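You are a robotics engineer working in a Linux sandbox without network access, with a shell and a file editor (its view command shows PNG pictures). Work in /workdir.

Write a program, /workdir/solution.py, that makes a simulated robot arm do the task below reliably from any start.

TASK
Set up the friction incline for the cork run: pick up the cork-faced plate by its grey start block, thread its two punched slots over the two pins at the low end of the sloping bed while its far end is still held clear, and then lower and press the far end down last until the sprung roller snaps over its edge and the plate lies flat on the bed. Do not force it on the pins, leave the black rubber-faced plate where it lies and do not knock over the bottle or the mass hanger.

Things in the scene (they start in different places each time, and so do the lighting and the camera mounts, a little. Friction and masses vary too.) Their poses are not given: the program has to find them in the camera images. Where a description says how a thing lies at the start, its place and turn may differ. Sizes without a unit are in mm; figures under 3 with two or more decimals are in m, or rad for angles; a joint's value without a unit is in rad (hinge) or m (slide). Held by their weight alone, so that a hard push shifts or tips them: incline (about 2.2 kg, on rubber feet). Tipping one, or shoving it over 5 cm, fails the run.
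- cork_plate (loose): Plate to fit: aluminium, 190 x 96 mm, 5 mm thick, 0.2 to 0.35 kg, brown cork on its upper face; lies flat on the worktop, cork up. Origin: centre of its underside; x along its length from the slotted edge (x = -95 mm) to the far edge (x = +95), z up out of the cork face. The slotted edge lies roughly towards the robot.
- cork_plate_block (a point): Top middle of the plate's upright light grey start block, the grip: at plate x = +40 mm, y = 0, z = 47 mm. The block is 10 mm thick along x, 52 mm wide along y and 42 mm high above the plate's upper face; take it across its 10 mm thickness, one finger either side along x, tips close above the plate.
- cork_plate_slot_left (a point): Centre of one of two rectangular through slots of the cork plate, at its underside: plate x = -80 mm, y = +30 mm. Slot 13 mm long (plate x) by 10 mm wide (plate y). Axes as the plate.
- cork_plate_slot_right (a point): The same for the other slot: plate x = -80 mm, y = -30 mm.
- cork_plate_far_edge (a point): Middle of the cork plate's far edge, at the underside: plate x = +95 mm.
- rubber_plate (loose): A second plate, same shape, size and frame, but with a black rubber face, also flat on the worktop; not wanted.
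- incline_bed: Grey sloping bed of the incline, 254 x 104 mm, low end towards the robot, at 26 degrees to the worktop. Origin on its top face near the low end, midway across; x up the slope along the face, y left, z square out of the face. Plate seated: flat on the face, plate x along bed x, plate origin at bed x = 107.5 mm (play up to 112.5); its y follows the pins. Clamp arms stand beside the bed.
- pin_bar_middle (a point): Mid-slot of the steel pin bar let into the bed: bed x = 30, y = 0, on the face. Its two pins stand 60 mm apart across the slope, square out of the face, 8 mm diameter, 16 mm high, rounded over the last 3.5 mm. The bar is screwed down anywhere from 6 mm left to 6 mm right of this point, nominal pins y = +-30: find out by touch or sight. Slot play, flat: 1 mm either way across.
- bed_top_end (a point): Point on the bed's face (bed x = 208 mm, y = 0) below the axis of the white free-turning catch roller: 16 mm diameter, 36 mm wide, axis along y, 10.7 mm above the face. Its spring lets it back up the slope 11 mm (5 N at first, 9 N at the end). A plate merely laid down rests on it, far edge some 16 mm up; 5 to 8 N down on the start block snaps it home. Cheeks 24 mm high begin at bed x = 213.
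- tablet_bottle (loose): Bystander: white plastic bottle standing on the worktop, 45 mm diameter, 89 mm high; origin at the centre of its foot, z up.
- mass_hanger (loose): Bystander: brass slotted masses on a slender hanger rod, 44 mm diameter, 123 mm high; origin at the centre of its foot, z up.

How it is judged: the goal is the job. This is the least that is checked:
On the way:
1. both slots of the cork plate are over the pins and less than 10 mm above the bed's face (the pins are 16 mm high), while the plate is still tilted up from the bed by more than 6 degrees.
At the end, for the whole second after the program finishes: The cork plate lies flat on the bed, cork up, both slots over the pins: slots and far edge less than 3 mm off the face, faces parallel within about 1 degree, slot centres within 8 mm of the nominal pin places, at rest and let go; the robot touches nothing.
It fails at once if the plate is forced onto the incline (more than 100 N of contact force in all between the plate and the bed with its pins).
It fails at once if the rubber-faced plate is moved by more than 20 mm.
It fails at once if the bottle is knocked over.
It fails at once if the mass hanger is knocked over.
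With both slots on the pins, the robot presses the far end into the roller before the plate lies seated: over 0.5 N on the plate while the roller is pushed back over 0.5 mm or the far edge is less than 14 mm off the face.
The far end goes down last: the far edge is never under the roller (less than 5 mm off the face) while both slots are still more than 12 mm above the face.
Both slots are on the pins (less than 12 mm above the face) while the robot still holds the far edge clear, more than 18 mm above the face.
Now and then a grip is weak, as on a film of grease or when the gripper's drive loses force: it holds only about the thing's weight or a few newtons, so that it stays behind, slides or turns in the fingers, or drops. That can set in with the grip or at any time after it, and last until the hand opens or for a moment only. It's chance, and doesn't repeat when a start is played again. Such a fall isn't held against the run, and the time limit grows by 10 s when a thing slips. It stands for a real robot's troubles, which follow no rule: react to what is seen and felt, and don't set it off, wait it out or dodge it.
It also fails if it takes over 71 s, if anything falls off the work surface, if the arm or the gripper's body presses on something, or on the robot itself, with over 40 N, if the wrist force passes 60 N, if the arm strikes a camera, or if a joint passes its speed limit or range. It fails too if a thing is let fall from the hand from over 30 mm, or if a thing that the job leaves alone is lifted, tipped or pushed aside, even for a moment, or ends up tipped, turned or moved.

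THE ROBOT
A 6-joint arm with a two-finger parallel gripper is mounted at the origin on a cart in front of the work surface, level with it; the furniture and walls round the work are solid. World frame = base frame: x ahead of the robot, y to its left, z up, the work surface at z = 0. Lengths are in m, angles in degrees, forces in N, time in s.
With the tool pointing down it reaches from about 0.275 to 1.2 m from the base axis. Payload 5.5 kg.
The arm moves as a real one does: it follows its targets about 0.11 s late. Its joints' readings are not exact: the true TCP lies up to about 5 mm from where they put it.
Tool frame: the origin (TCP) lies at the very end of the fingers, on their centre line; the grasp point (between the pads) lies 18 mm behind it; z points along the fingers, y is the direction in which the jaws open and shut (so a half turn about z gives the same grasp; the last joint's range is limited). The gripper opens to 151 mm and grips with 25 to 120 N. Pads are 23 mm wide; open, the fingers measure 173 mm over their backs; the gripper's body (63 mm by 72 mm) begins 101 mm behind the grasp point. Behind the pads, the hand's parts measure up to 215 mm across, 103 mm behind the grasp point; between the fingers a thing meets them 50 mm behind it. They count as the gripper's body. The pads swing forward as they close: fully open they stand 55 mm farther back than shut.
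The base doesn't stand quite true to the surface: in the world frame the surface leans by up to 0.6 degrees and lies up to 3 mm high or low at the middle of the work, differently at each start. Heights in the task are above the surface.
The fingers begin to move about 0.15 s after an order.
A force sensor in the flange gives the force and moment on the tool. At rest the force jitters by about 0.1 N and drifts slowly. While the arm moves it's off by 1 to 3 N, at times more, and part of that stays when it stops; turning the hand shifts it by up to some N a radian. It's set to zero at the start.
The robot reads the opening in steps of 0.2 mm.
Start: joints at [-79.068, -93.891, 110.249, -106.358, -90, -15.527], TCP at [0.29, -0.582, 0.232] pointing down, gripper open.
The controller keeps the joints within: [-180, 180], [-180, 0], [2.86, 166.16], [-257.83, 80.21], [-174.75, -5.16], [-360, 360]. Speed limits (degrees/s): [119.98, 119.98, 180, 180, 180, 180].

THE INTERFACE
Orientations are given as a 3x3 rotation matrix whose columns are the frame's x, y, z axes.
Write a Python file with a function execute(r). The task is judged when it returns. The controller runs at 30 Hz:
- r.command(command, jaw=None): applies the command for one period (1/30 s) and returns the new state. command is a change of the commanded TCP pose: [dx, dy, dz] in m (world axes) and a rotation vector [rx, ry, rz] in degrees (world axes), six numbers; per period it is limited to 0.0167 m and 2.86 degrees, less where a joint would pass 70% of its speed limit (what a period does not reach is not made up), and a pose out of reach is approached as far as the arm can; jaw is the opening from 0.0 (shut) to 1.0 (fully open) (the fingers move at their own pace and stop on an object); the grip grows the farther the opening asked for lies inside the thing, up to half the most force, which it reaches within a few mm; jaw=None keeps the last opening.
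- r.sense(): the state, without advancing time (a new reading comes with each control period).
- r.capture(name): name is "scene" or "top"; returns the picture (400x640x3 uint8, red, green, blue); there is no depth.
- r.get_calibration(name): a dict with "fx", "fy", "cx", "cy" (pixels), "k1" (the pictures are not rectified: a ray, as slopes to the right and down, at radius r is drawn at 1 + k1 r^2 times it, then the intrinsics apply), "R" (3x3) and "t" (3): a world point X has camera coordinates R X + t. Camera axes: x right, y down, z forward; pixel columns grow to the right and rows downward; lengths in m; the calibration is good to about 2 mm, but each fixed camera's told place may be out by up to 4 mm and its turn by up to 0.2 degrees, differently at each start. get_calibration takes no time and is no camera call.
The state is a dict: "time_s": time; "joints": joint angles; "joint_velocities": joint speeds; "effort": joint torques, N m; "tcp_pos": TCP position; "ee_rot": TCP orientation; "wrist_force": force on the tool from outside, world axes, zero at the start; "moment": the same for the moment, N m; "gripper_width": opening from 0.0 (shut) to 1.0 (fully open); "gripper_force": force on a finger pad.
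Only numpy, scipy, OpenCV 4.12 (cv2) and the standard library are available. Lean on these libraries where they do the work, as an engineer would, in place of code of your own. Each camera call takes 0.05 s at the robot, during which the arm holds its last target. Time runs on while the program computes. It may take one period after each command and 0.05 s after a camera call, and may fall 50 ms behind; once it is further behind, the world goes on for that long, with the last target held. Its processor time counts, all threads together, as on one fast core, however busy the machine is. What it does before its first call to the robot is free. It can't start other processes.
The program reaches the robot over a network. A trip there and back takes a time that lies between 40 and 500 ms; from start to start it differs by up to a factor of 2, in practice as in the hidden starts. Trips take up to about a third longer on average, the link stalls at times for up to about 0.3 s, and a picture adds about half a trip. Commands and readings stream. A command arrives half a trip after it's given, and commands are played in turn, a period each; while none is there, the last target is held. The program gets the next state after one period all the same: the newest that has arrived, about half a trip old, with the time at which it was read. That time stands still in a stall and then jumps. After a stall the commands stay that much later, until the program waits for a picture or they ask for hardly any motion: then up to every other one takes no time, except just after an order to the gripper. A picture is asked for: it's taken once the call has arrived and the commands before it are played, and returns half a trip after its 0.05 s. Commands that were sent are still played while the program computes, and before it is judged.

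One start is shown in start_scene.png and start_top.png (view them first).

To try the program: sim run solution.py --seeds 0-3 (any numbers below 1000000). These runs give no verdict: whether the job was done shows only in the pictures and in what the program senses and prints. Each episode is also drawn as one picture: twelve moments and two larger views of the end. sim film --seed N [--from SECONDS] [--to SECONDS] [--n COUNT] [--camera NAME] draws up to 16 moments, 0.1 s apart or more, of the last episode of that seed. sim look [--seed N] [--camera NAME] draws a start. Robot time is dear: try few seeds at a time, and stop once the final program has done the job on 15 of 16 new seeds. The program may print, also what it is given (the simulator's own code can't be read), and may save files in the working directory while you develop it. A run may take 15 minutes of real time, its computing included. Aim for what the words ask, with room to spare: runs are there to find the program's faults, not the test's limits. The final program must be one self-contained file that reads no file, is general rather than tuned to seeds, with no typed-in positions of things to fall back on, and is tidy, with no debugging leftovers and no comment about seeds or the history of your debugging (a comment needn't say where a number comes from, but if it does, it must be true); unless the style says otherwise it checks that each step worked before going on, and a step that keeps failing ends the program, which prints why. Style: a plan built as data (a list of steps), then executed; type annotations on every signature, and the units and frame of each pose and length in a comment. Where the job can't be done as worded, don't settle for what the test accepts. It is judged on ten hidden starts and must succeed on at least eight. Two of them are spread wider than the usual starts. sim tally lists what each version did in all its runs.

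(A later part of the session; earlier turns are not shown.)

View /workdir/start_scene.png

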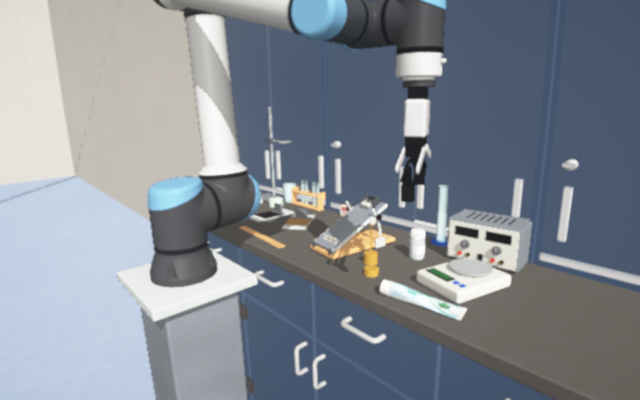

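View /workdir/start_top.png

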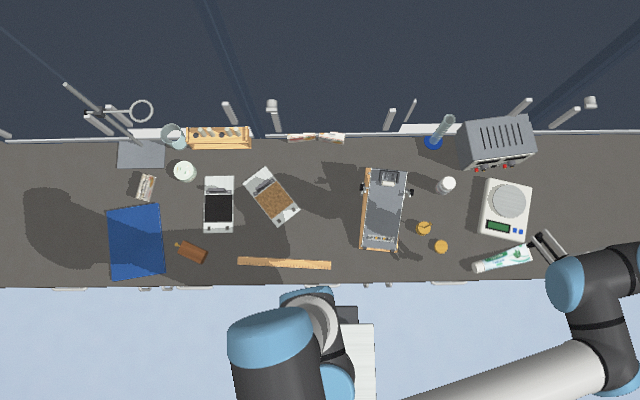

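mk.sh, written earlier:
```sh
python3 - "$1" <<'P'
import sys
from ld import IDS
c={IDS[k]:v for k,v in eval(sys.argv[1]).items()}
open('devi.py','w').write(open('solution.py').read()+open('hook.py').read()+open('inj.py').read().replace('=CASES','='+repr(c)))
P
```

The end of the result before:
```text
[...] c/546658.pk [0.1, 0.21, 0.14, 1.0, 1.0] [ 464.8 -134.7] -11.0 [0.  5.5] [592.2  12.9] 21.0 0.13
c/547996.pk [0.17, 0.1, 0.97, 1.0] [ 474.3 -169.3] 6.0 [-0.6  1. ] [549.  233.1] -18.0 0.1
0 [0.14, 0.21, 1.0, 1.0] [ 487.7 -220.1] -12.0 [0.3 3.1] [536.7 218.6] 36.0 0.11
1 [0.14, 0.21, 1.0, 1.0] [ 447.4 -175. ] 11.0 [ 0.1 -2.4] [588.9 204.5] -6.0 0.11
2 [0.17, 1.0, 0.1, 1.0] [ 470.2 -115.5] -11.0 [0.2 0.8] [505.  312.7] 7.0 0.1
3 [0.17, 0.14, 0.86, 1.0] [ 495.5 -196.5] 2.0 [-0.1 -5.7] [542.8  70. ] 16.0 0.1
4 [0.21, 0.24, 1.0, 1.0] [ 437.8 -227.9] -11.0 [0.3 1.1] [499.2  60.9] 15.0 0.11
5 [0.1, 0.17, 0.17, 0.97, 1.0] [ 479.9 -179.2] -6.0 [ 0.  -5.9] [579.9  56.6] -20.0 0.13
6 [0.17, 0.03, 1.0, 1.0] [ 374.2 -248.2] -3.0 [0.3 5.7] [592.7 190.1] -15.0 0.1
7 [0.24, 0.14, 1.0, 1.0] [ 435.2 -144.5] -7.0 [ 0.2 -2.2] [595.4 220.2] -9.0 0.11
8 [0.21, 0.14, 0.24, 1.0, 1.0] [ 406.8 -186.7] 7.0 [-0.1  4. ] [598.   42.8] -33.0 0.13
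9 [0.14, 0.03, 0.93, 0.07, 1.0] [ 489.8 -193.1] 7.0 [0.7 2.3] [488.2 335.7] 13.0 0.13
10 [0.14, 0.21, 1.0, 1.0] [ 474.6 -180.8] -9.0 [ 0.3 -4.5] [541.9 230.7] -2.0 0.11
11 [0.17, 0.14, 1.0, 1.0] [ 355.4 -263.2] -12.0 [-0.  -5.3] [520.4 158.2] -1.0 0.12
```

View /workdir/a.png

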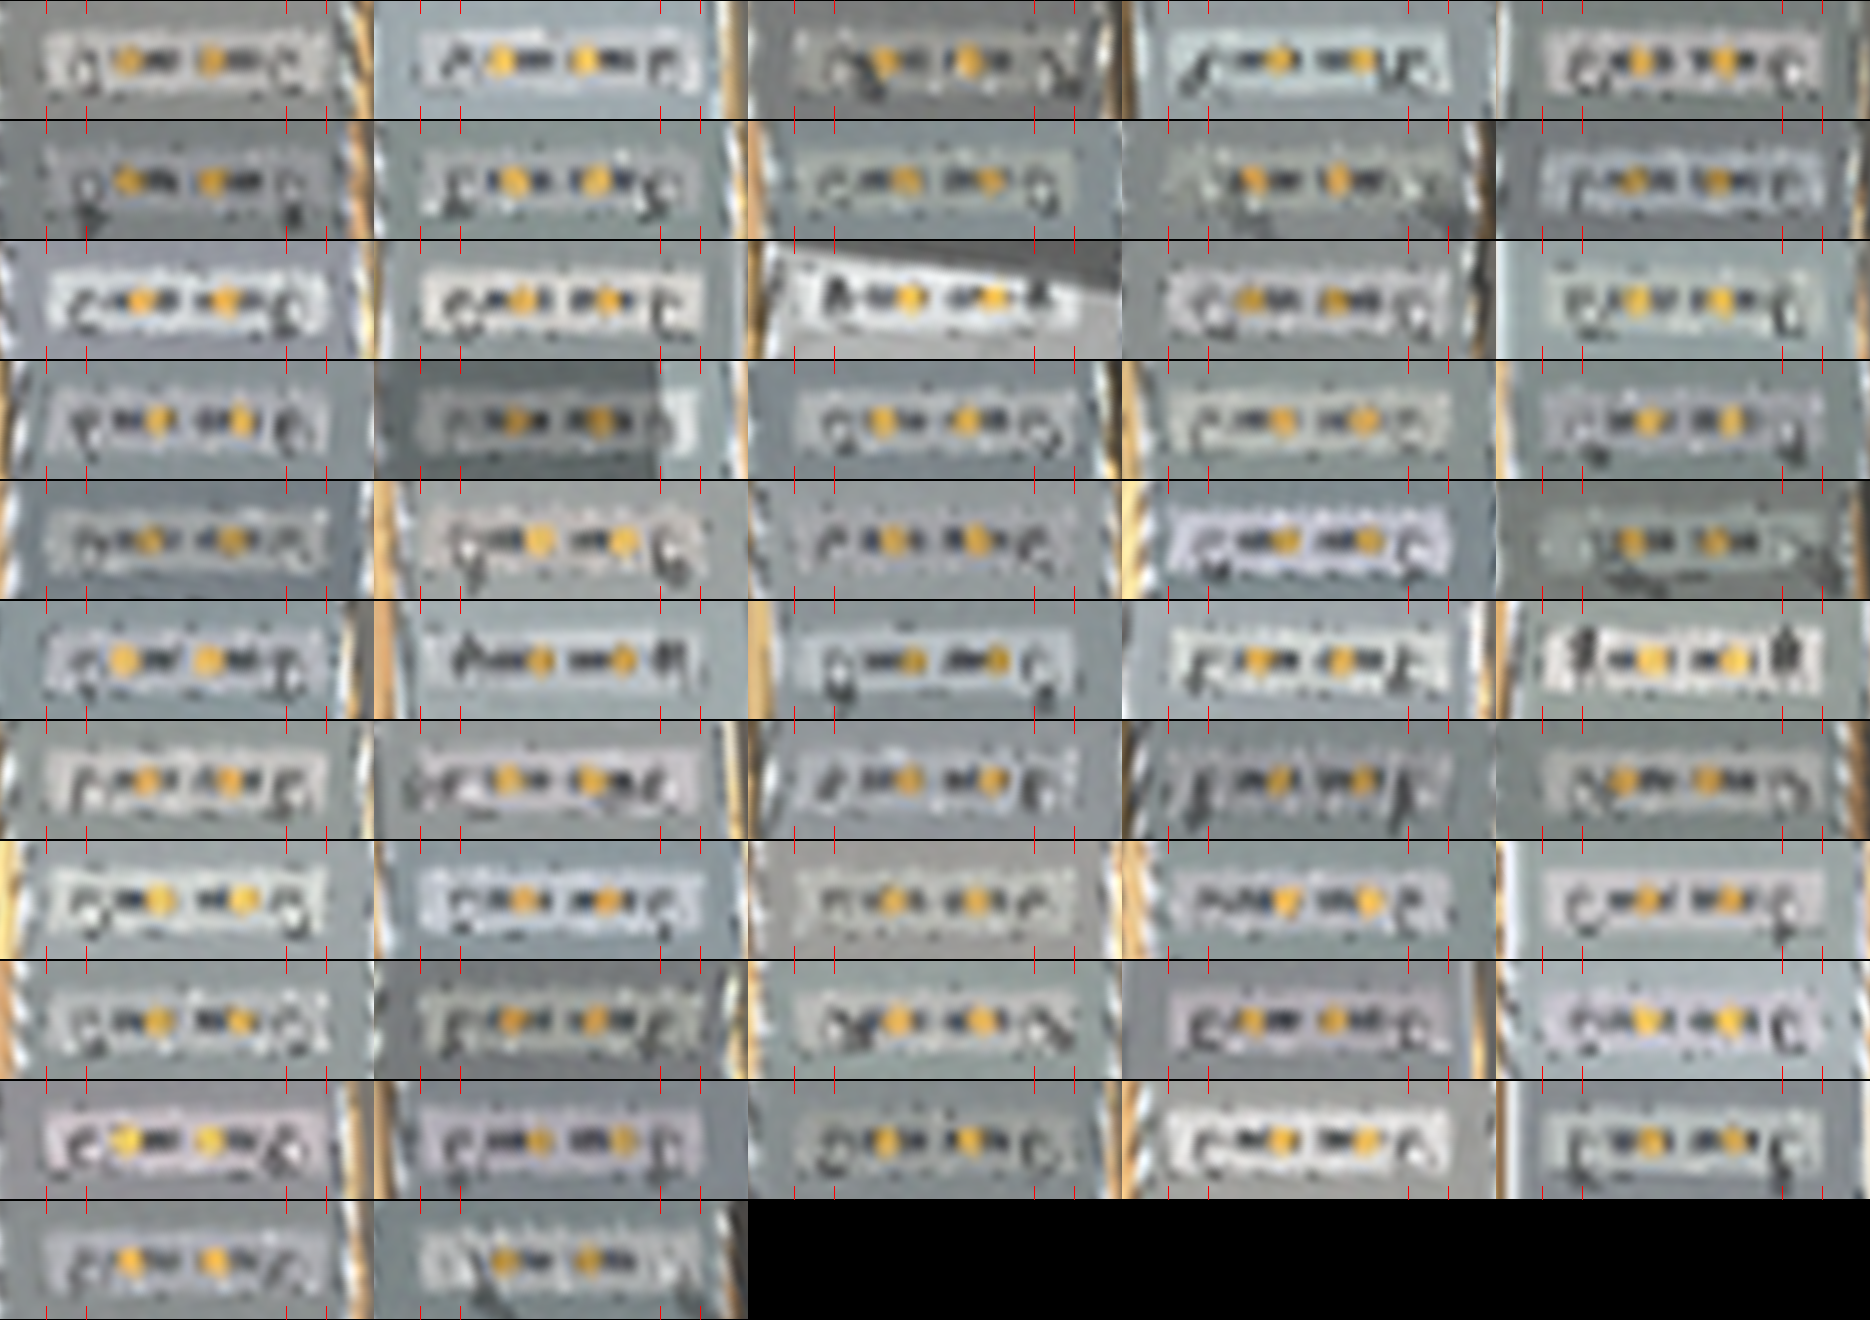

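```bash
cd /workdir; bash mk.sh "{3:('thread',.1,'drop',.4),6:('carry',0,'grease',99),7:('lower',0,'drop',99),8:('carry',1.,'weak',99),9:('press',0,'grease',99),10:('line',1.2,'grease',99),11:('thread',0,'drop',99)}"; for s in 3 6-11; do sim run devi.py --seeds $s; done | grep -v -e 'let go' -e printed -e drawn -e 'open the' -e 'clear' | cut -c1-200; cat solution.py hook.py > dev.py; for s in 125 109; do sim run dev.py --seeds $s; done | grep -v -e 'let go' -e printed -e drawn -e 'clear' | cut -c1-200
```

```text
seed 3: ran (48.73 s, 0.68 s of it while the program computed)
  peaks (forces smoothed over 0.04 s; joint_speed as a share of its limit): {'wrist_N': 41.05, 'joint_speed': 0.44}
    id 514708
      0.0 locate the pins   [0.17 [ 2.67  3.09 -0.  ] [-0.   -0.   -0.46]] [0.14 [-0.05 -1.99  0.  ] [0.   0.   1.17]] [0.86 [-0.96 -0.09 -0.  ] [ 0.   -0.   -0.03]]
      0.0 locate the cork   [1.00 [ 0.58  0.49 -0.  ] [-0.    0.   -0.01]]
      5.6 straddle the sta pk 15 F[ 0.38 -0.16  0.02] 
      7.3 grip the start b pk 13 F[ 2.18  0.2  12.47] edge[-37.65 247.43 -29.74] tilt -25.1 felt[0. 0. 0.] g51 
      9.8 carry the plate  pk 14 F[-2.07 -0.   -1.78] edge[25.87  0.64 45.92] tilt 9.5 felt[0. 0. 0.] g60 
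      9.8 inspect the grip  edge[26.76  0.43 41.87] tilt 9.5 felt[-0.89  0.21  4.05] g60 [0.92 [ 0.21 -0.22 -4.14] [ 0.78 -1.15 -0.03]] [0.97 [-0.76 -0.64  7.43] [ 0.6  -1.02 -0.03]] [0.95 [-1.75 -1.0
     13.4 touch the bed    pk 3 F[0.66 0.12 3.36] edge[26.85  0.06 -1.  ] tilt 10.0 felt[-0.89  0.21 -1.6 ] g60 
     15.8 line the slots u pk 7 F[ 0.54 -0.04  0.02] edge[ 0.05  0.33 20.86] tilt 10.0 felt[-1.12  0.13 -1.64] g60 [0.79 [ 0.23  0.06 -0.  ] [-0.   -0.   -0.02]]
       INJECT drop 16.0
     18.1 thread the slots pk 17 F[-1.89  2.31 16.59] edge[ 0.9  -0.55  6.86] tilt 10.0 felt[-1.12  0.13 -1.64] g76 
    18.1 s: could not thread the slots: the grip is not firm
     19.8 set the plate do pk 32 F[-1.56  2.86 11.92] edge[10.6   0.74  4.13] tilt 9.6 felt[-1.12  0.13 -1.64] g75 
     21.9 locate the pins   [0.90 [ 3.22  2.2  -0.  ] [ 0.   -0.   -1.33]]
     21.9 locate the cork   [0.38 [ 1.18 -0.86  0.  ] [-0.   -0.    0.97]] [0.71 [ -1.65  -1.79 -10.68] [-0.69  6.76 -0.11]] [0.43 [ 1.21 -0.65  2.55] [-4.38 -1.11  0.74]] [0.42 [ 0.53 -0.91 11.32] [ 
     25.4 straddle the sta pk 5 F[ 0.32 -0.05  0.01] 
     27.3 grip the start b pk 19 F[-3.04  0.46  7.45] edge[-3.21  0.99  0.62] tilt -0.2 felt[0. 0. 0.] g43 
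     31.0 carry the plate  pk 15 F[-1.05  0.06 -1.78] edge[26.56  0.15 44.88] tilt 10.0 felt[0. 0. 0.] g61 
     31.0 inspect the grip  edge[27.36  1.28 40.1 ] tilt 10.0 felt[-0.8  -1.13  4.79] g61 [0.93 [-0.04  1.13 -4.86] [ 1.48 -0.9  -0.1 ]] [0.93 [-1.04  0.72  6.62] [ 1.3  -0.76 -0.09]] [0.93 [-2.03  0.
     34.5 touch the bed    pk 3 F[0.82 0.81 3.1 ] edge[26.84  0.04 -1.  ] tilt 10.0 felt[-0.8  -1.13 -0.67] g61 
     36.8 line the slots u pk 5 F[-0.3   0.05  0.2 ] edge[ 0.29  0.14 20.9 ] tilt 10.0 felt[-1.2  -1.04 -0.74] g61 [0.79 [ 0.4  -0.05 -0.  ] [-0.   -0.    0.03]]
     39.7 thread the slots pk 1 F[-0.3   0.11  0.87] edge[0.16 0.22 0.8 ] tilt 10.0 felt[-1.2  -1.04 -0.74] g61 
     40.9 hang the plate o pk 3 F[3.24 0.2  0.57] edge[-2.93 -0.01  0.72] tilt 10.0 felt[-1.2  -1.04 -0.74] g61 
     41.9 lower the far en pk 4 F[ 0.49 -0.3  -0.21] edge[-2.6  -0.03  0.83] tilt 6.5 felt[-1.2  -1.04 -0.74] g61 
     44.9 press the far en pk 8 F[-1.81  1.29  7.17] edge[-2.48 -0.17  0.95] tilt 0.0 felt[-1.2  -1.04 -0.74] g62 
     47.0 confirm the plat  [0.71 [-0.08 -0.41 -1.41] [-0.24  0.01 -0.15]] [0.71 [ 1.27  0.58 -2.49] [0.4  3.29 0.11]]
    47.0 s: the cork plate is seated.
1 run
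seed 6: ran (44.9 s, 0.48 s of it while the program computed)
  peaks (forces smoothed over 0.04 s; joint_speed as a share of its limit): {'wrist_N': 20.93, 'joint_speed': 0.44}
    id 512837
      0.0 locate the pins   [0.17 [ 0.17 -0.44 -0.  ] [0.   0.   1.21]] [0.03 [-0.08  0.08  0.  ] [-0. -0. -1.]] [1.00 [-0.17  1.07 -0.  ] [-0.   -0.   -0.96]]
      0.0 locate the cork   [1.00 [ 0.51 -0.17 -0.  ] [-0.    0.    0.63]]
      5.5 straddle the sta pk 21 F[ 0.21 -0.2   0.58] 
      7.1 grip the start b pk 8 F[ 1.51 -0.47  7.69] edge[ 87.75 463.57 -87.55] tilt -25.3 felt[0. 0. 0.] g46 
       INJECT grease 7.1
     10.1 carry the plate  pk 9 F[0.7  0.85 2.63] edge[26.49  0.23 45.53] tilt 9.8 felt[0. 0. 0.] g60 
     10.1 inspect the grip  edge[26.49  0.23 45.53] tilt 9.8 felt[0. 0. 0.] g60 [0.25 [ 1.08  5.17 -0.44] [-3.59  1.98 -1.13]] [0.28 [2.11 7.78 3.47] [-7.02 -4.62  1.85]] [0.23 [-0.02  3.34 13.7 ] [-2
    10.1 s: could not inspect the grip: the held plate is not to be seen
     14.7 set the plate do pk 1 F[ 0.03 -0.03 -0.12] edge[25.99  0.04 -7.76] tilt 8.0 felt[0. 0. 0.] g60 
     16.8 locate the pins   [1.00 [-0.05  0.02 -0.  ] [-0. -0. -0.]]
     16.8 locate the cork   [0.99 [ 0.17  0.24 -0.  ] [0.   0.   1.02]] [0.41 [-4.72  5.46 -9.23] [ 2.27 -3.46 -3.28]]
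     22.6 straddle the sta pk 21 F[ 0.14  0.09 -0.2 ] 
     24.2 grip the start b pk 13 F[ 2.23 -0.63 12.69] edge[ 85.22 463.54 -86.28] tilt -25.3 felt[0. 0. 0.] g51 
     27.2 carry the plate  pk 14 F[-0.89  1.03 -0.31] edge[26.16  0.53 45.57] tilt 9.7 felt[0. 0. 0.] g60 
     27.2 inspect the grip  edge[29.18  0.22 45.02] tilt 9.7 felt[-3.02  0.3   0.55] g60 [0.93 [ 2.89 -0.3  -1.05] [ 0.24 -0.26  0.27]] [0.95 [ 1.85 -0.7  10.81] [ 0.16 -0.21  0.25]] [0.43 [-9.24 -4.7
     30.1 touch the bed    pk 4 F[0.49 0.76 3.63] edge[26.86  0.05 -1.  ] tilt 10.0 felt[-3.02  0.3   4.06] g60 
     32.6 line the slots u pk 7 F[ 0.22 -0.06  0.04] edge[-0.76 -0.17 20.66] tilt 10.0 felt[-2.38  0.74  4.18] g60 [0.84 [-0.65 -0.69 -0.  ] [-0.   -0.   -0.18]]
     35.5 thread the slots pk 1 F[0.01 0.49 0.47] edge[0.22 0.26 0.69] tilt 10.0 felt[-2.38  0.74  4.18] g60 
     36.4 hang the plate o pk 4 F[3.4  0.09 0.9 ] edge[-1.55  0.03  0.68] tilt 10.0 felt[-2.38  0.74  4.18] g60 
     37.4 lower the far en pk 5 F[ 0.61 -0.61 -0.53] edge[-1.26  0.04  0.75] tilt 6.6 felt[-2.38  0.74  4.18] g60 
     40.9 press the far en pk 15 F[-3.59  3.13 14.4 ] edge[-1.12 -0.46  1.1 ] tilt -0.6 felt[-2.38  0.74  4.18] g63 
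     43.1 confirm the plat  [0.76 [ 0.87 -0.36  0.3 ] [ 0.14  1.53 -0.19]] [0.76 [ 2.82  0.6  -1.23] [ 0.61  5.23 -0.02]]
    43.1 s: the cork plate is seated.
seed 7: ran (28.47 s, 0.23 s of it while the program computed)
  peaks (forces smoothed over 0.04 s; joint_speed as a share of its limit): {'wrist_N': 14.78, 'joint_speed': 0.44}
    id 512285
      0.0 locate the pins   [0.24 [-1.23  3.48 -0.  ] [0.   0.   2.12]] [0.14 [ 0.3   0.81 -0.  ] [ 0.    0.   -0.75]] [1.00 [-0.43  1.3  -0.  ] [ 0.   -0.   -1.19]]
      0.0 locate the cork   [1.00 [ 0.2   0.69 -0.  ] [-0.   -0.   -0.77]]
      5.1 straddle the sta pk 14 F[-0.09 -0.1   0.15] 
      6.7 grip the start b pk 12 F[ 2.   -0.73 11.43] edge[ 13.07 386.7  -48.86] tilt -25.9 felt[0. 0. 0.] g51 
      9.5 carry the plate  pk 13 F[-2.72  0.2  -0.13] edge[26.08  0.34 45.09] tilt 9.8 felt[0. 0. 0.] g60 
      9.5 inspect the grip  edge[26.78 -0.03 40.51] tilt 9.8 felt[-0.7   0.37  4.58] g60 [0.91 [-0.08 -0.37 -4.63] [ 1.38 -0.93  0.07]] [0.93 [-1.22 -0.63  6.93] [ 1.01 -0.7  -0.01]] [0.81 [-2.44 -0.9
     13.2 touch the bed    pk 3 F[0.75 0.11 3.35] edge[26.83  0.05 -1.  ] tilt 10.0 felt[-0.7   0.37  1.48] g60 
     15.6 line the slots u pk 7 F[-0.13 -0.02  0.92] edge[ 0.65  0.31 20.9 ] tilt 10.0 felt[-1.44  0.3   1.35] g60 [0.82 [ 0.75  0.3  -0.  ] [-0.   -0.    0.17]]
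     18.4 thread the slots pk 1 F[ 0.1  -0.14  1.17] edge[0.14 0.21 0.78] tilt 10.0 felt[-1.44  0.3   1.35] g60 
     19.5 hang the plate o pk 3 F[3.19 0.56 0.07] edge[-2.69  0.02  0.71] tilt 10.0 felt[-1.44  0.3   1.35] g60 
       INJECT drop 19.5
     20.7 lower the far en pk 8 F[1.26 0.   1.35] edge[-2.01 -0.03  0.88] tilt 6.5 felt[-1.44  0.3   1.35] g0 
     24.8 press the far en pk 9 F[-1.67  0.85  8.84] edge[-2.05 -0.08  0.91] tilt -1.5 felt[-1.44  0.3   1.35] g4 
     26.8 confirm the plat  [0.66 [-0.18 -0.28 -0.66] [ 1.41 -0.53 -0.28]] [0.64 [ 1.52  0.22 -1.84] [ 1.22  3.28 -0.33]]
    26.8 s: the cork plate is seated.
seed 8: ran (21.97 s, 1.35 s of it while the program computed)
  peaks (forces smoothed over 0.04 s; joint_speed as a share of its limit): {'wrist_N': 13.39, 'joint_speed': 0.48}
    id 525925
      0.0 locate the pins   [0.21 [-3.21  0.17 -0.  ] [-0.    0.    2.48]] [0.14 [ 0.9   0.63 -0.  ] [ 0.    0.   -0.44]] [0.24 [-0.17  4.25  0.  ] [-0.   -0.    0.56]] [1.00 [ 0.01  1.88 -0.  ] [-0. 
      0.0 locate the cork   [1.00 [ 0.37  0.04 -0.  ] [-0.    0.   -1.13]]
      5.7 straddle the sta pk 15 F[-0.19 -0.49  0.15] 
      7.3 grip the start b pk 12 F[ 1.8   0.65 12.31] edge[ 125.65  260.79 -108.76] tilt -19.4 felt[0. 0. 0.] g51 
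       INJECT weak 8.3
      9.9 carry the plate  pk 14 F[-1.91 -4.57 -4.25] edge[26.54  0.18 45.41] tilt 9.8 felt[0. 0. 0.] g0 
      9.9 inspect the grip  edge[26.54  0.18 45.41] tilt 9.8 felt[0. 0. 0.] g0 [0.22 [ 0.07  1.9  -4.1 ] [-4.56  3.4   2.27]] [0.20 [-6.22  4.6  -0.09] [ 1.92  3.16 -1.83]] [0.18 [-6.36  2.44 -1.13] [
    9.9 s: could not inspect the grip: the held plate is not to be seen
     14.2 set the plate do pk 1 F[ 0.28 -0.12  0.06] edge[25.99  0.04 -7.75] tilt 8.0 felt[0. 0. 0.] g0 
     16.3 locate the pins   [1.00 [ 3.07 -0.4  -0.  ] [ 0.  -0.  -1.1]]
     16.3 locate the cork   [0.16 [ 0.91 14.15  0.  ] [ 0.   -0.   -0.99]] [0.16 [ 7.72 18.76  4.5 ] [-1.59 -1.4  -0.95]] [0.24 [-11.47  12.77  -7.88] [  0.8  -14.32  -1.13]] [0.17 [-1.87 -0.2  -1.24]
    16.3 s: could not locate the cork plate: the cork plate is not to be seen
     16.3 set the plate do  
     18.1 locate the pins   [1.00 [ 2.99  0.   -0.  ] [ 0. -0.  0.]]
     18.1 locate the cork   [0.28 [-10.96   6.67   0.  ] [-0.    0.    4.24]] [0.12 [ 0.63 -5.66 -4.97] [-2.69  2.8  -0.51]] [0.37 [-16.82  -4.03  -1.38] [ -4.65 -13.7    6.43]] [0.25 [-10.98   1.42  
    18.1 s: could not locate the cork plate: the cork plate is not to be seen
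     18.1 set the plate do  
     19.9 locate the pins   [1.00 [ 3.03  0.   -0.  ] [ 0. -0. -0.]]
     19.9 locate the cork   [0.16 [ 0.9  14.19  0.  ] [ 0.   -0.   -0.95]] [0.12 [9.15 1.09 0.44] [17.71  1.53 -3.77]] [0.25 [-11.25  12.23  -6.42] [  1.04 -14.99  -1.07]] [0.17 [-1.91 -0.57 -1.14] [-
    19.9 s: could not locate the cork plate: the cork plate is not to be seen
    Giving up: 'locate the cork plate' failed 3 times.
seed 9: ran (28.36 s, 0.26 s of it while the program computed)
  peaks (forces smoothed over 0.04 s; joint_speed as a share of its limit): {'wrist_N': 14.53, 'joint_speed': 0.53}
    id 524857
      0.0 locate the pins   [0.14 [4.21 1.45 0.  ] [ 0.   -0.   -0.32]] [0.03 [-0.29 -1.87  0.  ] [-0.    0.    0.41]] [0.93 [-0.78 -0.06 -0.  ] [ 0.  -0.  -1.2]] [0.07 [ 2.95 -1.15  0.  ] [-0.  0.  2
      0.0 locate the cork   [1.00 [ 0.53 -0.15 -0.  ] [-0.   0.   0.7]]
      6.2 straddle the sta pk 15 F[ 0.09 -0.03 -0.07] 
      7.8 grip the start b pk 11 F[ 1.27 -0.74 11.29] edge[-38.92 513.27 -30.54] tilt -25.8 felt[0. 0. 0.] g51 
     11.0 carry the plate  pk 12 F[-2.02 -0.28 -0.44] edge[26.2  0.4 45. ] tilt 9.8 felt[0. 0. 0.] g60 
     11.0 inspect the grip  edge[31.84  2.68 41.46] tilt 9.8 felt[-5.64 -2.29  3.54] g60 [0.91 [ 4.95  2.29 -4.45] [ 0.98 -0.34 -0.03]] [0.87 [3.89 1.81 7.09] [ 0.63 -0.17 -0.08]] [0.37 [-2.47 -0.73  
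     14.0 touch the bed    pk 3 F[ 0.68 -0.16  3.24] edge[26.87  0.05 -1.  ] tilt 10.0 felt[-5.64 -2.29  2.47] g60 
     16.3 line the slots u pk 5 F[-0.09 -0.24  0.28] edge[-0.24  0.5  20.79] tilt 10.0 felt[-5.45 -2.57  2.51] g60 [0.92 [-0.2  0.  -0. ] [-0.  -0.  -0.2]]
     19.1 thread the slots pk 1 F[-0.14 -0.19  0.3 ] edge[0.21 0.21 0.83] tilt 10.0 felt[-5.45 -2.57  2.51] g60 
     20.1 hang the plate o pk 3 F[3.01 0.89 0.48] edge[-2.34  0.08  0.67] tilt 10.0 felt[-5.45 -2.57  2.51] g60 
     21.0 lower the far en pk 4 F[ 0.2  -0.13 -0.58] edge[-2.11  0.09  0.75] tilt 6.5 felt[-5.45 -2.57  2.51] g60 
       INJECT grease 21.0
     24.7 press the far en pk 7 F[-2.42  0.47  6.47] edge[-2.3  -0.09  0.86] tilt -1.0 felt[-5.45 -2.57  2.51] g60 
     26.7 confirm the plat  [0.72 [-0.25  0.22 -0.21] [ 0.05  0.01 -0.1 ]] [0.70 [ 1.59  1.15 -1.48] [ 0.3   4.69 -0.19]]
    26.7 s: the cork plate is seated.
seed 10: ran (44.24 s, 0.67 s of it while the program computed)
  peaks (forces smoothed over 0.04 s; joint_speed as a share of its limit): {'wrist_N': 16.6, 'joint_speed': 0.47}
    id 520854
      0.0 locate the pins   [0.14 [0.87 0.46 0.  ] [-0.   -0.   -0.18]] [0.21 [-2.6   2.84 -0.  ] [ 0.    0.   -1.54]] [1.00 [-1.76  1.5  -0.  ] [ 0.  -0.  -1.2]]
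      0.0 locate the cork   [1.00 [-0.68  0.17 -0.  ] [-0.    0.   -1.97]]
      5.5 straddle the sta pk 18 F[ 0.19 -0.25 -0.17] 
      7.1 grip the start b pk 13 F[ 1.98 -1.63 12.99] edge[-88.02 410.02  -1.75] tilt -25.7 felt[0. 0. 0.] g51 
     10.0 carry the plate  pk 14 F[-1.45  0.08 -4.66] edge[25.83  0.46 45.37] tilt 9.7 felt[0. 0. 0.] g60 
     10.0 inspect the grip  edge[24.98  1.05 43.46] tilt 9.7 felt[ 0.85 -0.59  1.91] g60 [0.95 [-1.16  0.59 -1.74] [ 0.2  -0.76  0.25]] [0.95 [-2.14  0.32  9.93] [ 0.02 -0.64  0.22]] [0.44 [-7.94 -1.2
     13.1 touch the bed    pk 4 F[0.65 0.67 3.71] edge[26.79  0.08 -1.  ] tilt 10.0 felt[ 0.85 -0.59  0.93] g60 
       INJECT grease 14.3
     14.8 line the slots u pk 9 F[7.31 1.3  4.17] edge[15.84 -0.1  21.72] tilt 10.1 felt[ 0.85 -0.59  0.93] g60 
    14.8 s: could not line the slots up: the plate runs into the pins
     15.7 set the plate do pk 12 F[-2.31  0.21 12.07] edge[18.49 -0.5  15.27] tilt 9.6 felt[ 0.85 -0.59  0.93] g60 
     17.7 locate the pins   [1.00 [-5.88  0.13 -0.  ] [ 0.   -0.    0.07]]
     17.7 locate the cork   [0.32 [3.78 1.32 0.  ] [-0.   -0.   12.34]] [0.86 [ 2.13  1.28 -0.62] [ 0.7  -0.92  2.84]] [0.37 [5.79 2.59 5.24] [-3.03 -6.26 12.9 ]] [0.36 [ 5.7   2.9  -0.47] [ 0.36 -2.6
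     21.3 straddle the sta pk 6 F[ 0.1  -0.32  0.05] 
     23.3 grip the start b pk 8 F[ 2.36 -0.    5.86] edge[20.    5.21  0.63] tilt 7.5 felt[0. 0. 0.] g46 
     26.9 carry the plate  pk 8 F[-1.65 -0.04 -2.99] edge[26.54  0.28 44.78] tilt 10.0 felt[0. 0. 0.] g60 
     26.9 inspect the grip  edge[25.31  0.68 41.8 ] tilt 10.0 felt[ 1.23 -0.4   2.99] g60 [0.98 [-1.73  0.4  -2.73] [-0.12 -0.16  0.14]] [0.98 [-2.78  0.12  8.77] [-0.26 -0.11  0.11]] [0.44 [-8.46 -1.
     30.0 touch the bed    pk 4 F[ 0.35 -0.14  3.66] edge[26.73  0.11 -1.  ] tilt 10.0 felt[ 1.23 -0.4   0.96] g60 
     32.4 line the slots u pk 6 F[-0.37 -0.19 -0.15] edge[ 0.03  0.49 20.83] tilt 10.0 felt[ 0.97 -0.64  0.91] g60 [1.00 [ 0.26  0.31 -0.  ] [-0.   -0.    0.05]]
     35.2 thread the slots pk 1 F[ 0.29 -0.25  1.2 ] edge[0.06 0.22 0.78] tilt 10.0 felt[ 0.97 -0.64  0.91] g60 
     36.2 hang the plate o pk 3 F[2.97 0.28 0.69] edge[-2.39  0.06  0.68] tilt 10.0 felt[ 0.97 -0.64  0.91] g60 
     37.2 lower the far en pk 4 F[-0.07  0.1  -0.35] edge[-2.23  0.09  0.71] tilt 6.6 felt[ 0.97 -0.64  0.91] g60 
     40.5 press the far en pk 8 F[-2.72 -0.54  7.38] edge[-2.48 -0.04  0.83] tilt -0.4 felt[ 0.97 -0.64  0.91] g62 
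     42.5 confirm the plat  [0.74 [-0.5   0.01 -0.03] [-0.23 -0.49 -0.07]] [0.74 [ 1.24  0.41 -1.28] [-0.08  4.07 -0.17]]
    42.5 s: the cork plate is seated.
seed 11: ran (49.07 s, 0.69 s of it while the program computed)
  peaks (forces smoothed over 0.04 s; joint_speed as a share of its limit): {'wrist_N': 18.26, 'joint_speed': 0.47}
    id 534377
      0.0 locate the pins   [0.17 [4.75 0.95 0.  ] [-0.   -0.   -0.65]] [0.14 [-0.14 -1.98  0.  ] [ 0.    0.   -0.15]] [1.00 [-0.16  1.23 -0.  ] [-0.   -0.   -0.63]]
      0.0 locate the cork   [1.00 [ 0.16  0.55 -0.  ] [-0.    0.   -0.55]]
      6.0 straddle the sta pk 15 F[0.38 0.19 0.02] 
      7.6 grip the start b pk 9 F[ 1.71 -0.61  8.67] edge[-23.46 433.1  -38.61] tilt -25.4 felt[0. 0. 0.] g46 
     10.6 carry the plate  pk 10 F[-5.26  0.3  -2.84] edge[26.19  0.4  45.24] tilt 9.8 felt[0. 0. 0.] g60 
     10.6 inspect the grip  edge[22.85  0.25 44.4 ] tilt 9.8 felt[3.34 0.15 0.85] g60 [0.95 [-3.43 -0.16 -0.27] [ 0.14 -0.3  -0.06]] [0.93 [-4.36 -0.55 11.81] [ 0.01 -0.22 -0.03]] [0.63 [-6.92 -1.95 2
     14.0 touch the bed    pk 5 F[0.83 0.56 4.44] edge[26.9   0.01 -1.  ] tilt 10.0 felt[ 3.34  0.15 -3.67] g60 
     16.4 line the slots u pk 6 F[ 0.14 -0.11 -0.24] edge[ 0.39  1.16 20.88] tilt 10.0 felt[ 2.8  -0.76 -3.77] g60 [0.96 [ 0.55  0.9  -0.  ] [-0. -0. -0.]]
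       INJECT drop 16.4
     19.2 thread the slots pk 8 F[ 3.71 -0.78 -2.58] edge[ 2.34 -0.36  0.78] tilt 10.0 felt[ 2.8  -0.76 -3.77] g1 
    19.2 s: could not thread the slots: the grip is not firm
     19.7 set the plate do pk 12 F[-7.25 -1.46  1.76] edge[ 4.8  -0.41  0.73] tilt 9.9 felt[ 2.8  -0.76 -3.77] g5 
     21.7 locate the pins   [1.00 [ 1.02  0.16 -0.  ] [ 0. -0.  0.]]
     21.7 locate the cork   [0.33 [2.22 0.59 0.  ] [-0.   -0.    1.32]] [0.83 [ -1.9   -1.8  -11.31] [-0.23  6.86  0.04]] [0.32 [1.87 0.94 1.5 ] [-2.67  2.44  0.7 ]] [0.39 [3.38 1.59 0.75] [ 1.69 -0.4
     25.1 straddle the sta pk 7 F[ 0.19 -0.32 -0.34] 
     28.0 grip the start b pk 16 F[-0.23  3.81 15.89] edge[ 0.2  -0.87  0.34] tilt -0.3 felt[0. 0. 0.] g47 
     31.6 carry the plate  pk 19 F[-2.19  0.1  -3.  ] edge[26.56  0.22 44.81] tilt 10.0 felt[0. 0. 0.] g61 
     31.6 inspect the grip  edge[23.69  0.08 42.03] tilt 10.0 felt[2.87 0.13 2.78] g61 [0.95 [-3.31 -0.14 -2.24] [ 0.08 -0.16 -0.01]] [0.93 [-4.2  -0.52  9.91] [-0.04 -0.09  0.01]] [0.93 [-5.07 -0.86 
     34.8 touch the bed    pk 4 F[0.9  0.19 3.97] edge[26.87  0.02 -1.  ] tilt 10.0 felt[ 2.87  0.13 -0.65] g61 
     37.2 line the slots u pk 6 F[ 0.22 -0.23  0.27] edge[ 0.51  1.28 20.9 ] tilt 10.0 felt[ 2.21 -0.89 -0.77] g60 [0.92 [ 0.67  0.91 -0.  ] [-0.   -0.   -0.08]]
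     40.1 thread the slots pk 1 F[-0.01  0.11  0.79] edge[0.21 0.21 0.79] tilt 10.0 felt[ 2.21 -0.89 -0.77] g61 
     41.1 hang the plate o pk 4 F[3.5  0.34 0.74] edge[-2.46  0.05  0.68] tilt 10.0 felt[ 2.21 -0.89 -0.77] g61 
     42.1 lower the far en pk 5 F[ 0.71 -0.   -0.07] edge[-2.14  0.03  0.76] tilt 6.5 felt[ 2.21 -0.89 -0.77] g61 
     45.3 press the far en pk 12 F[-1.91  1.71 11.9 ] edge[-1.56 -0.37  0.92] tilt -0.1 felt[ 2.21 -0.89 -0.77] g63 
     47.4 confirm the plat  [0.82 [-0.38 -0.79 -1.15] [-0.05  0.36  0.04]] [0.82 [ 1.36  0.3  -2.9 ] [0.34 5.1  0.03]]
    47.4 s: the cork plate is seated.
6 run
seed 125: ran (26.93 s, 0.23 s of it while the program computed)
  peaks (forces smoothed over 0.04 s; joint_speed as a share of its limit): {'wrist_N': 19.82, 'joint_speed': 0.48}
    id 505538
      0.0 locate the pins   [1.00 [-0.4  -0.93  0.  ] [-0.   -0.    1.15]] [0.21 [-0.53 -4.84  0.  ] [-0.  -0.   0.9]]
      0.0 locate the cork   [1.00 [ 0.44  1.54 -0.  ] [-0.    0.    0.83]]
      5.6 straddle the sta pk 17 F[ 0.19 -0.11 -0.01] 
      7.2 grip the start b pk 16 F[ 2.29 -1.56 15.67] edge[-48.91 288.98 -22.65] tilt -23.4 felt[0. 0. 0.] g51 
      9.9 carry the plate  pk 17 F[-0.34 -1.22 -1.16] edge[26.01  0.24 44.83] tilt 9.8 felt[0. 0. 0.] g60 
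      9.9 inspect the grip  edge[24.32 -1.99 45.22] tilt 9.8 felt[ 1.7   2.22 -0.4 ] g60 [0.80 [-1.6  -2.23  0.68] [ 0.96 -0.69  0.11]] [0.84 [-3.08 -2.24 11.26] [ 0.89 -0.63  0.2 ]] [0.79 [-5.06 -2.2
     12.9 touch the bed    pk 4 F[1.02 0.04 3.41] edge[26.72  0.08 -1.  ] tilt 10.0 felt[ 1.7   2.22 -1.51] g60 
     15.3 line the slots u pk 4 F[ 0.05 -0.22  0.23] edge[-1.82  0.79 20.48] tilt 9.9 felt[ 3.21  1.63 -1.25] g60 [1.00 [-1.54  0.39 -0.  ] [-0.   -0.   -0.15]]
     18.2 thread the slots pk 1 F[-0.17 -0.44 -0.36] edge[-0.04  0.19  0.75] tilt 10.0 felt[ 3.21  1.63 -1.25] g60 
     19.3 hang the plate o pk 3 F[2.92 0.03 0.71] edge[-2.93  0.08  0.63] tilt 10.0 felt[ 3.21  1.63 -1.25] g60 
     20.3 lower the far en pk 4 F[ 0.16  0.17 -0.51] edge[-2.69  0.07  0.71] tilt 6.5 felt[ 3.21  1.63 -1.25] g60 
     23.3 press the far en pk 18 F[-5.53  1.38 16.78] edge[-2.64 -0.01  0.88] tilt -0.1 felt[ 3.21  1.63 -1.25] g63 
     25.3 confirm the plat  [0.82 [-0.55 -0.35 -1.16] [ 0.64 -0.58 -0.07]] [0.78 [ 1.38 -0.23 -2.35] [ 0.78  4.27 -0.12]]
    25.3 s: the cork plate is seated.
1 run
seed 109: ran (28.68 s, 0.23 s of it while the program computed)
  peaks (forces smoothed over 0.04 s; joint_speed as a share of its limit): {'wrist_N': 17.5, 'joint_speed': 0.58}
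    id 538832
      0.0 locate the pins   [0.17 [ 0.77  3.39 -0.  ] [ 0.   -0.   -1.33]] [0.21 [-4.88 -1.11 -0.  ] [0. 0. 0.]] [1.00 [-0.28  0.43 -0.  ] [-0.   -0.   -0.56]]
      0.0 locate the cork   [1.00 [-0.1  -0.65 -0.  ] [-0.    0.   -0.42]]
      6.4 straddle the sta pk 14 F[-0.02  0.   -0.29] 
      8.0 grip the start b pk 8 F[ 1.36 -1.04  7.5 ] edge[-147.37  572.25   23.71] tilt -25.0 felt[0. 0. 0.] g46 
     11.6 carry the plate  pk 13 F[-2.67  0.76 -3.76] edge[25.97  0.46 45.6 ] tilt 9.6 felt[0. 0. 0.] g60 
     11.6 inspect the grip  edge[24.32  3.02 42.65] tilt 9.6 felt[ 1.65 -2.56  2.95] g60 [0.98 [-2.12  2.55 -2.64] [ 1.22 -0.8   0.14]] [0.98 [-3.2   2.16  8.81] [ 1.03 -0.72  0.11]] [0.67 [-5.06  1.2
     14.6 touch the bed    pk 4 F[0.6  0.04 3.49] edge[26.82  0.05 -1.  ] tilt 10.0 felt[ 1.65 -2.56  4.16] g60 
     16.9 line the slots u pk 6 F[-0.49 -0.28  0.2 ] edge[-0.83 -0.14 20.69] tilt 10.0 felt[ 2.43 -2.21  4.3 ] g60 [0.91 [-0.8  -0.31 -0.  ] [-0.   -0.    0.03]]
     19.8 thread the slots pk 1 F[-0.46 -0.06 -0.07] edge[0.16 0.21 0.83] tilt 10.0 felt[ 2.43 -2.21  4.3 ] g60 
     20.8 hang the plate o pk 3 F[3.14 0.16 0.83] edge[-2.17  0.02  0.69] tilt 10.0 felt[ 2.43 -2.21  4.3 ] g60 
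     21.8 lower the far en pk 4 F[ 0.34 -0.14  0.09] edge[-1.88  0.01  0.76] tilt 6.6 felt[ 2.43 -2.21  4.3 ] g60 
     24.9 press the far en pk 12 F[-2.23  1.96 11.28] edge[-1.76 -0.16  0.86] tilt -0.1 felt[ 2.43 -2.21  4.3 ] g62 
     26.9 confirm the plat  [0.82 [ 0.02 -0.46  0.08] [ 0.52  0.21 -0.1 ]] [0.82 [ 1.84  0.41 -1.2 ] [ 0.81  4.93 -0.13]]
    26.9 s: the cork plate is seated.
1 run
```

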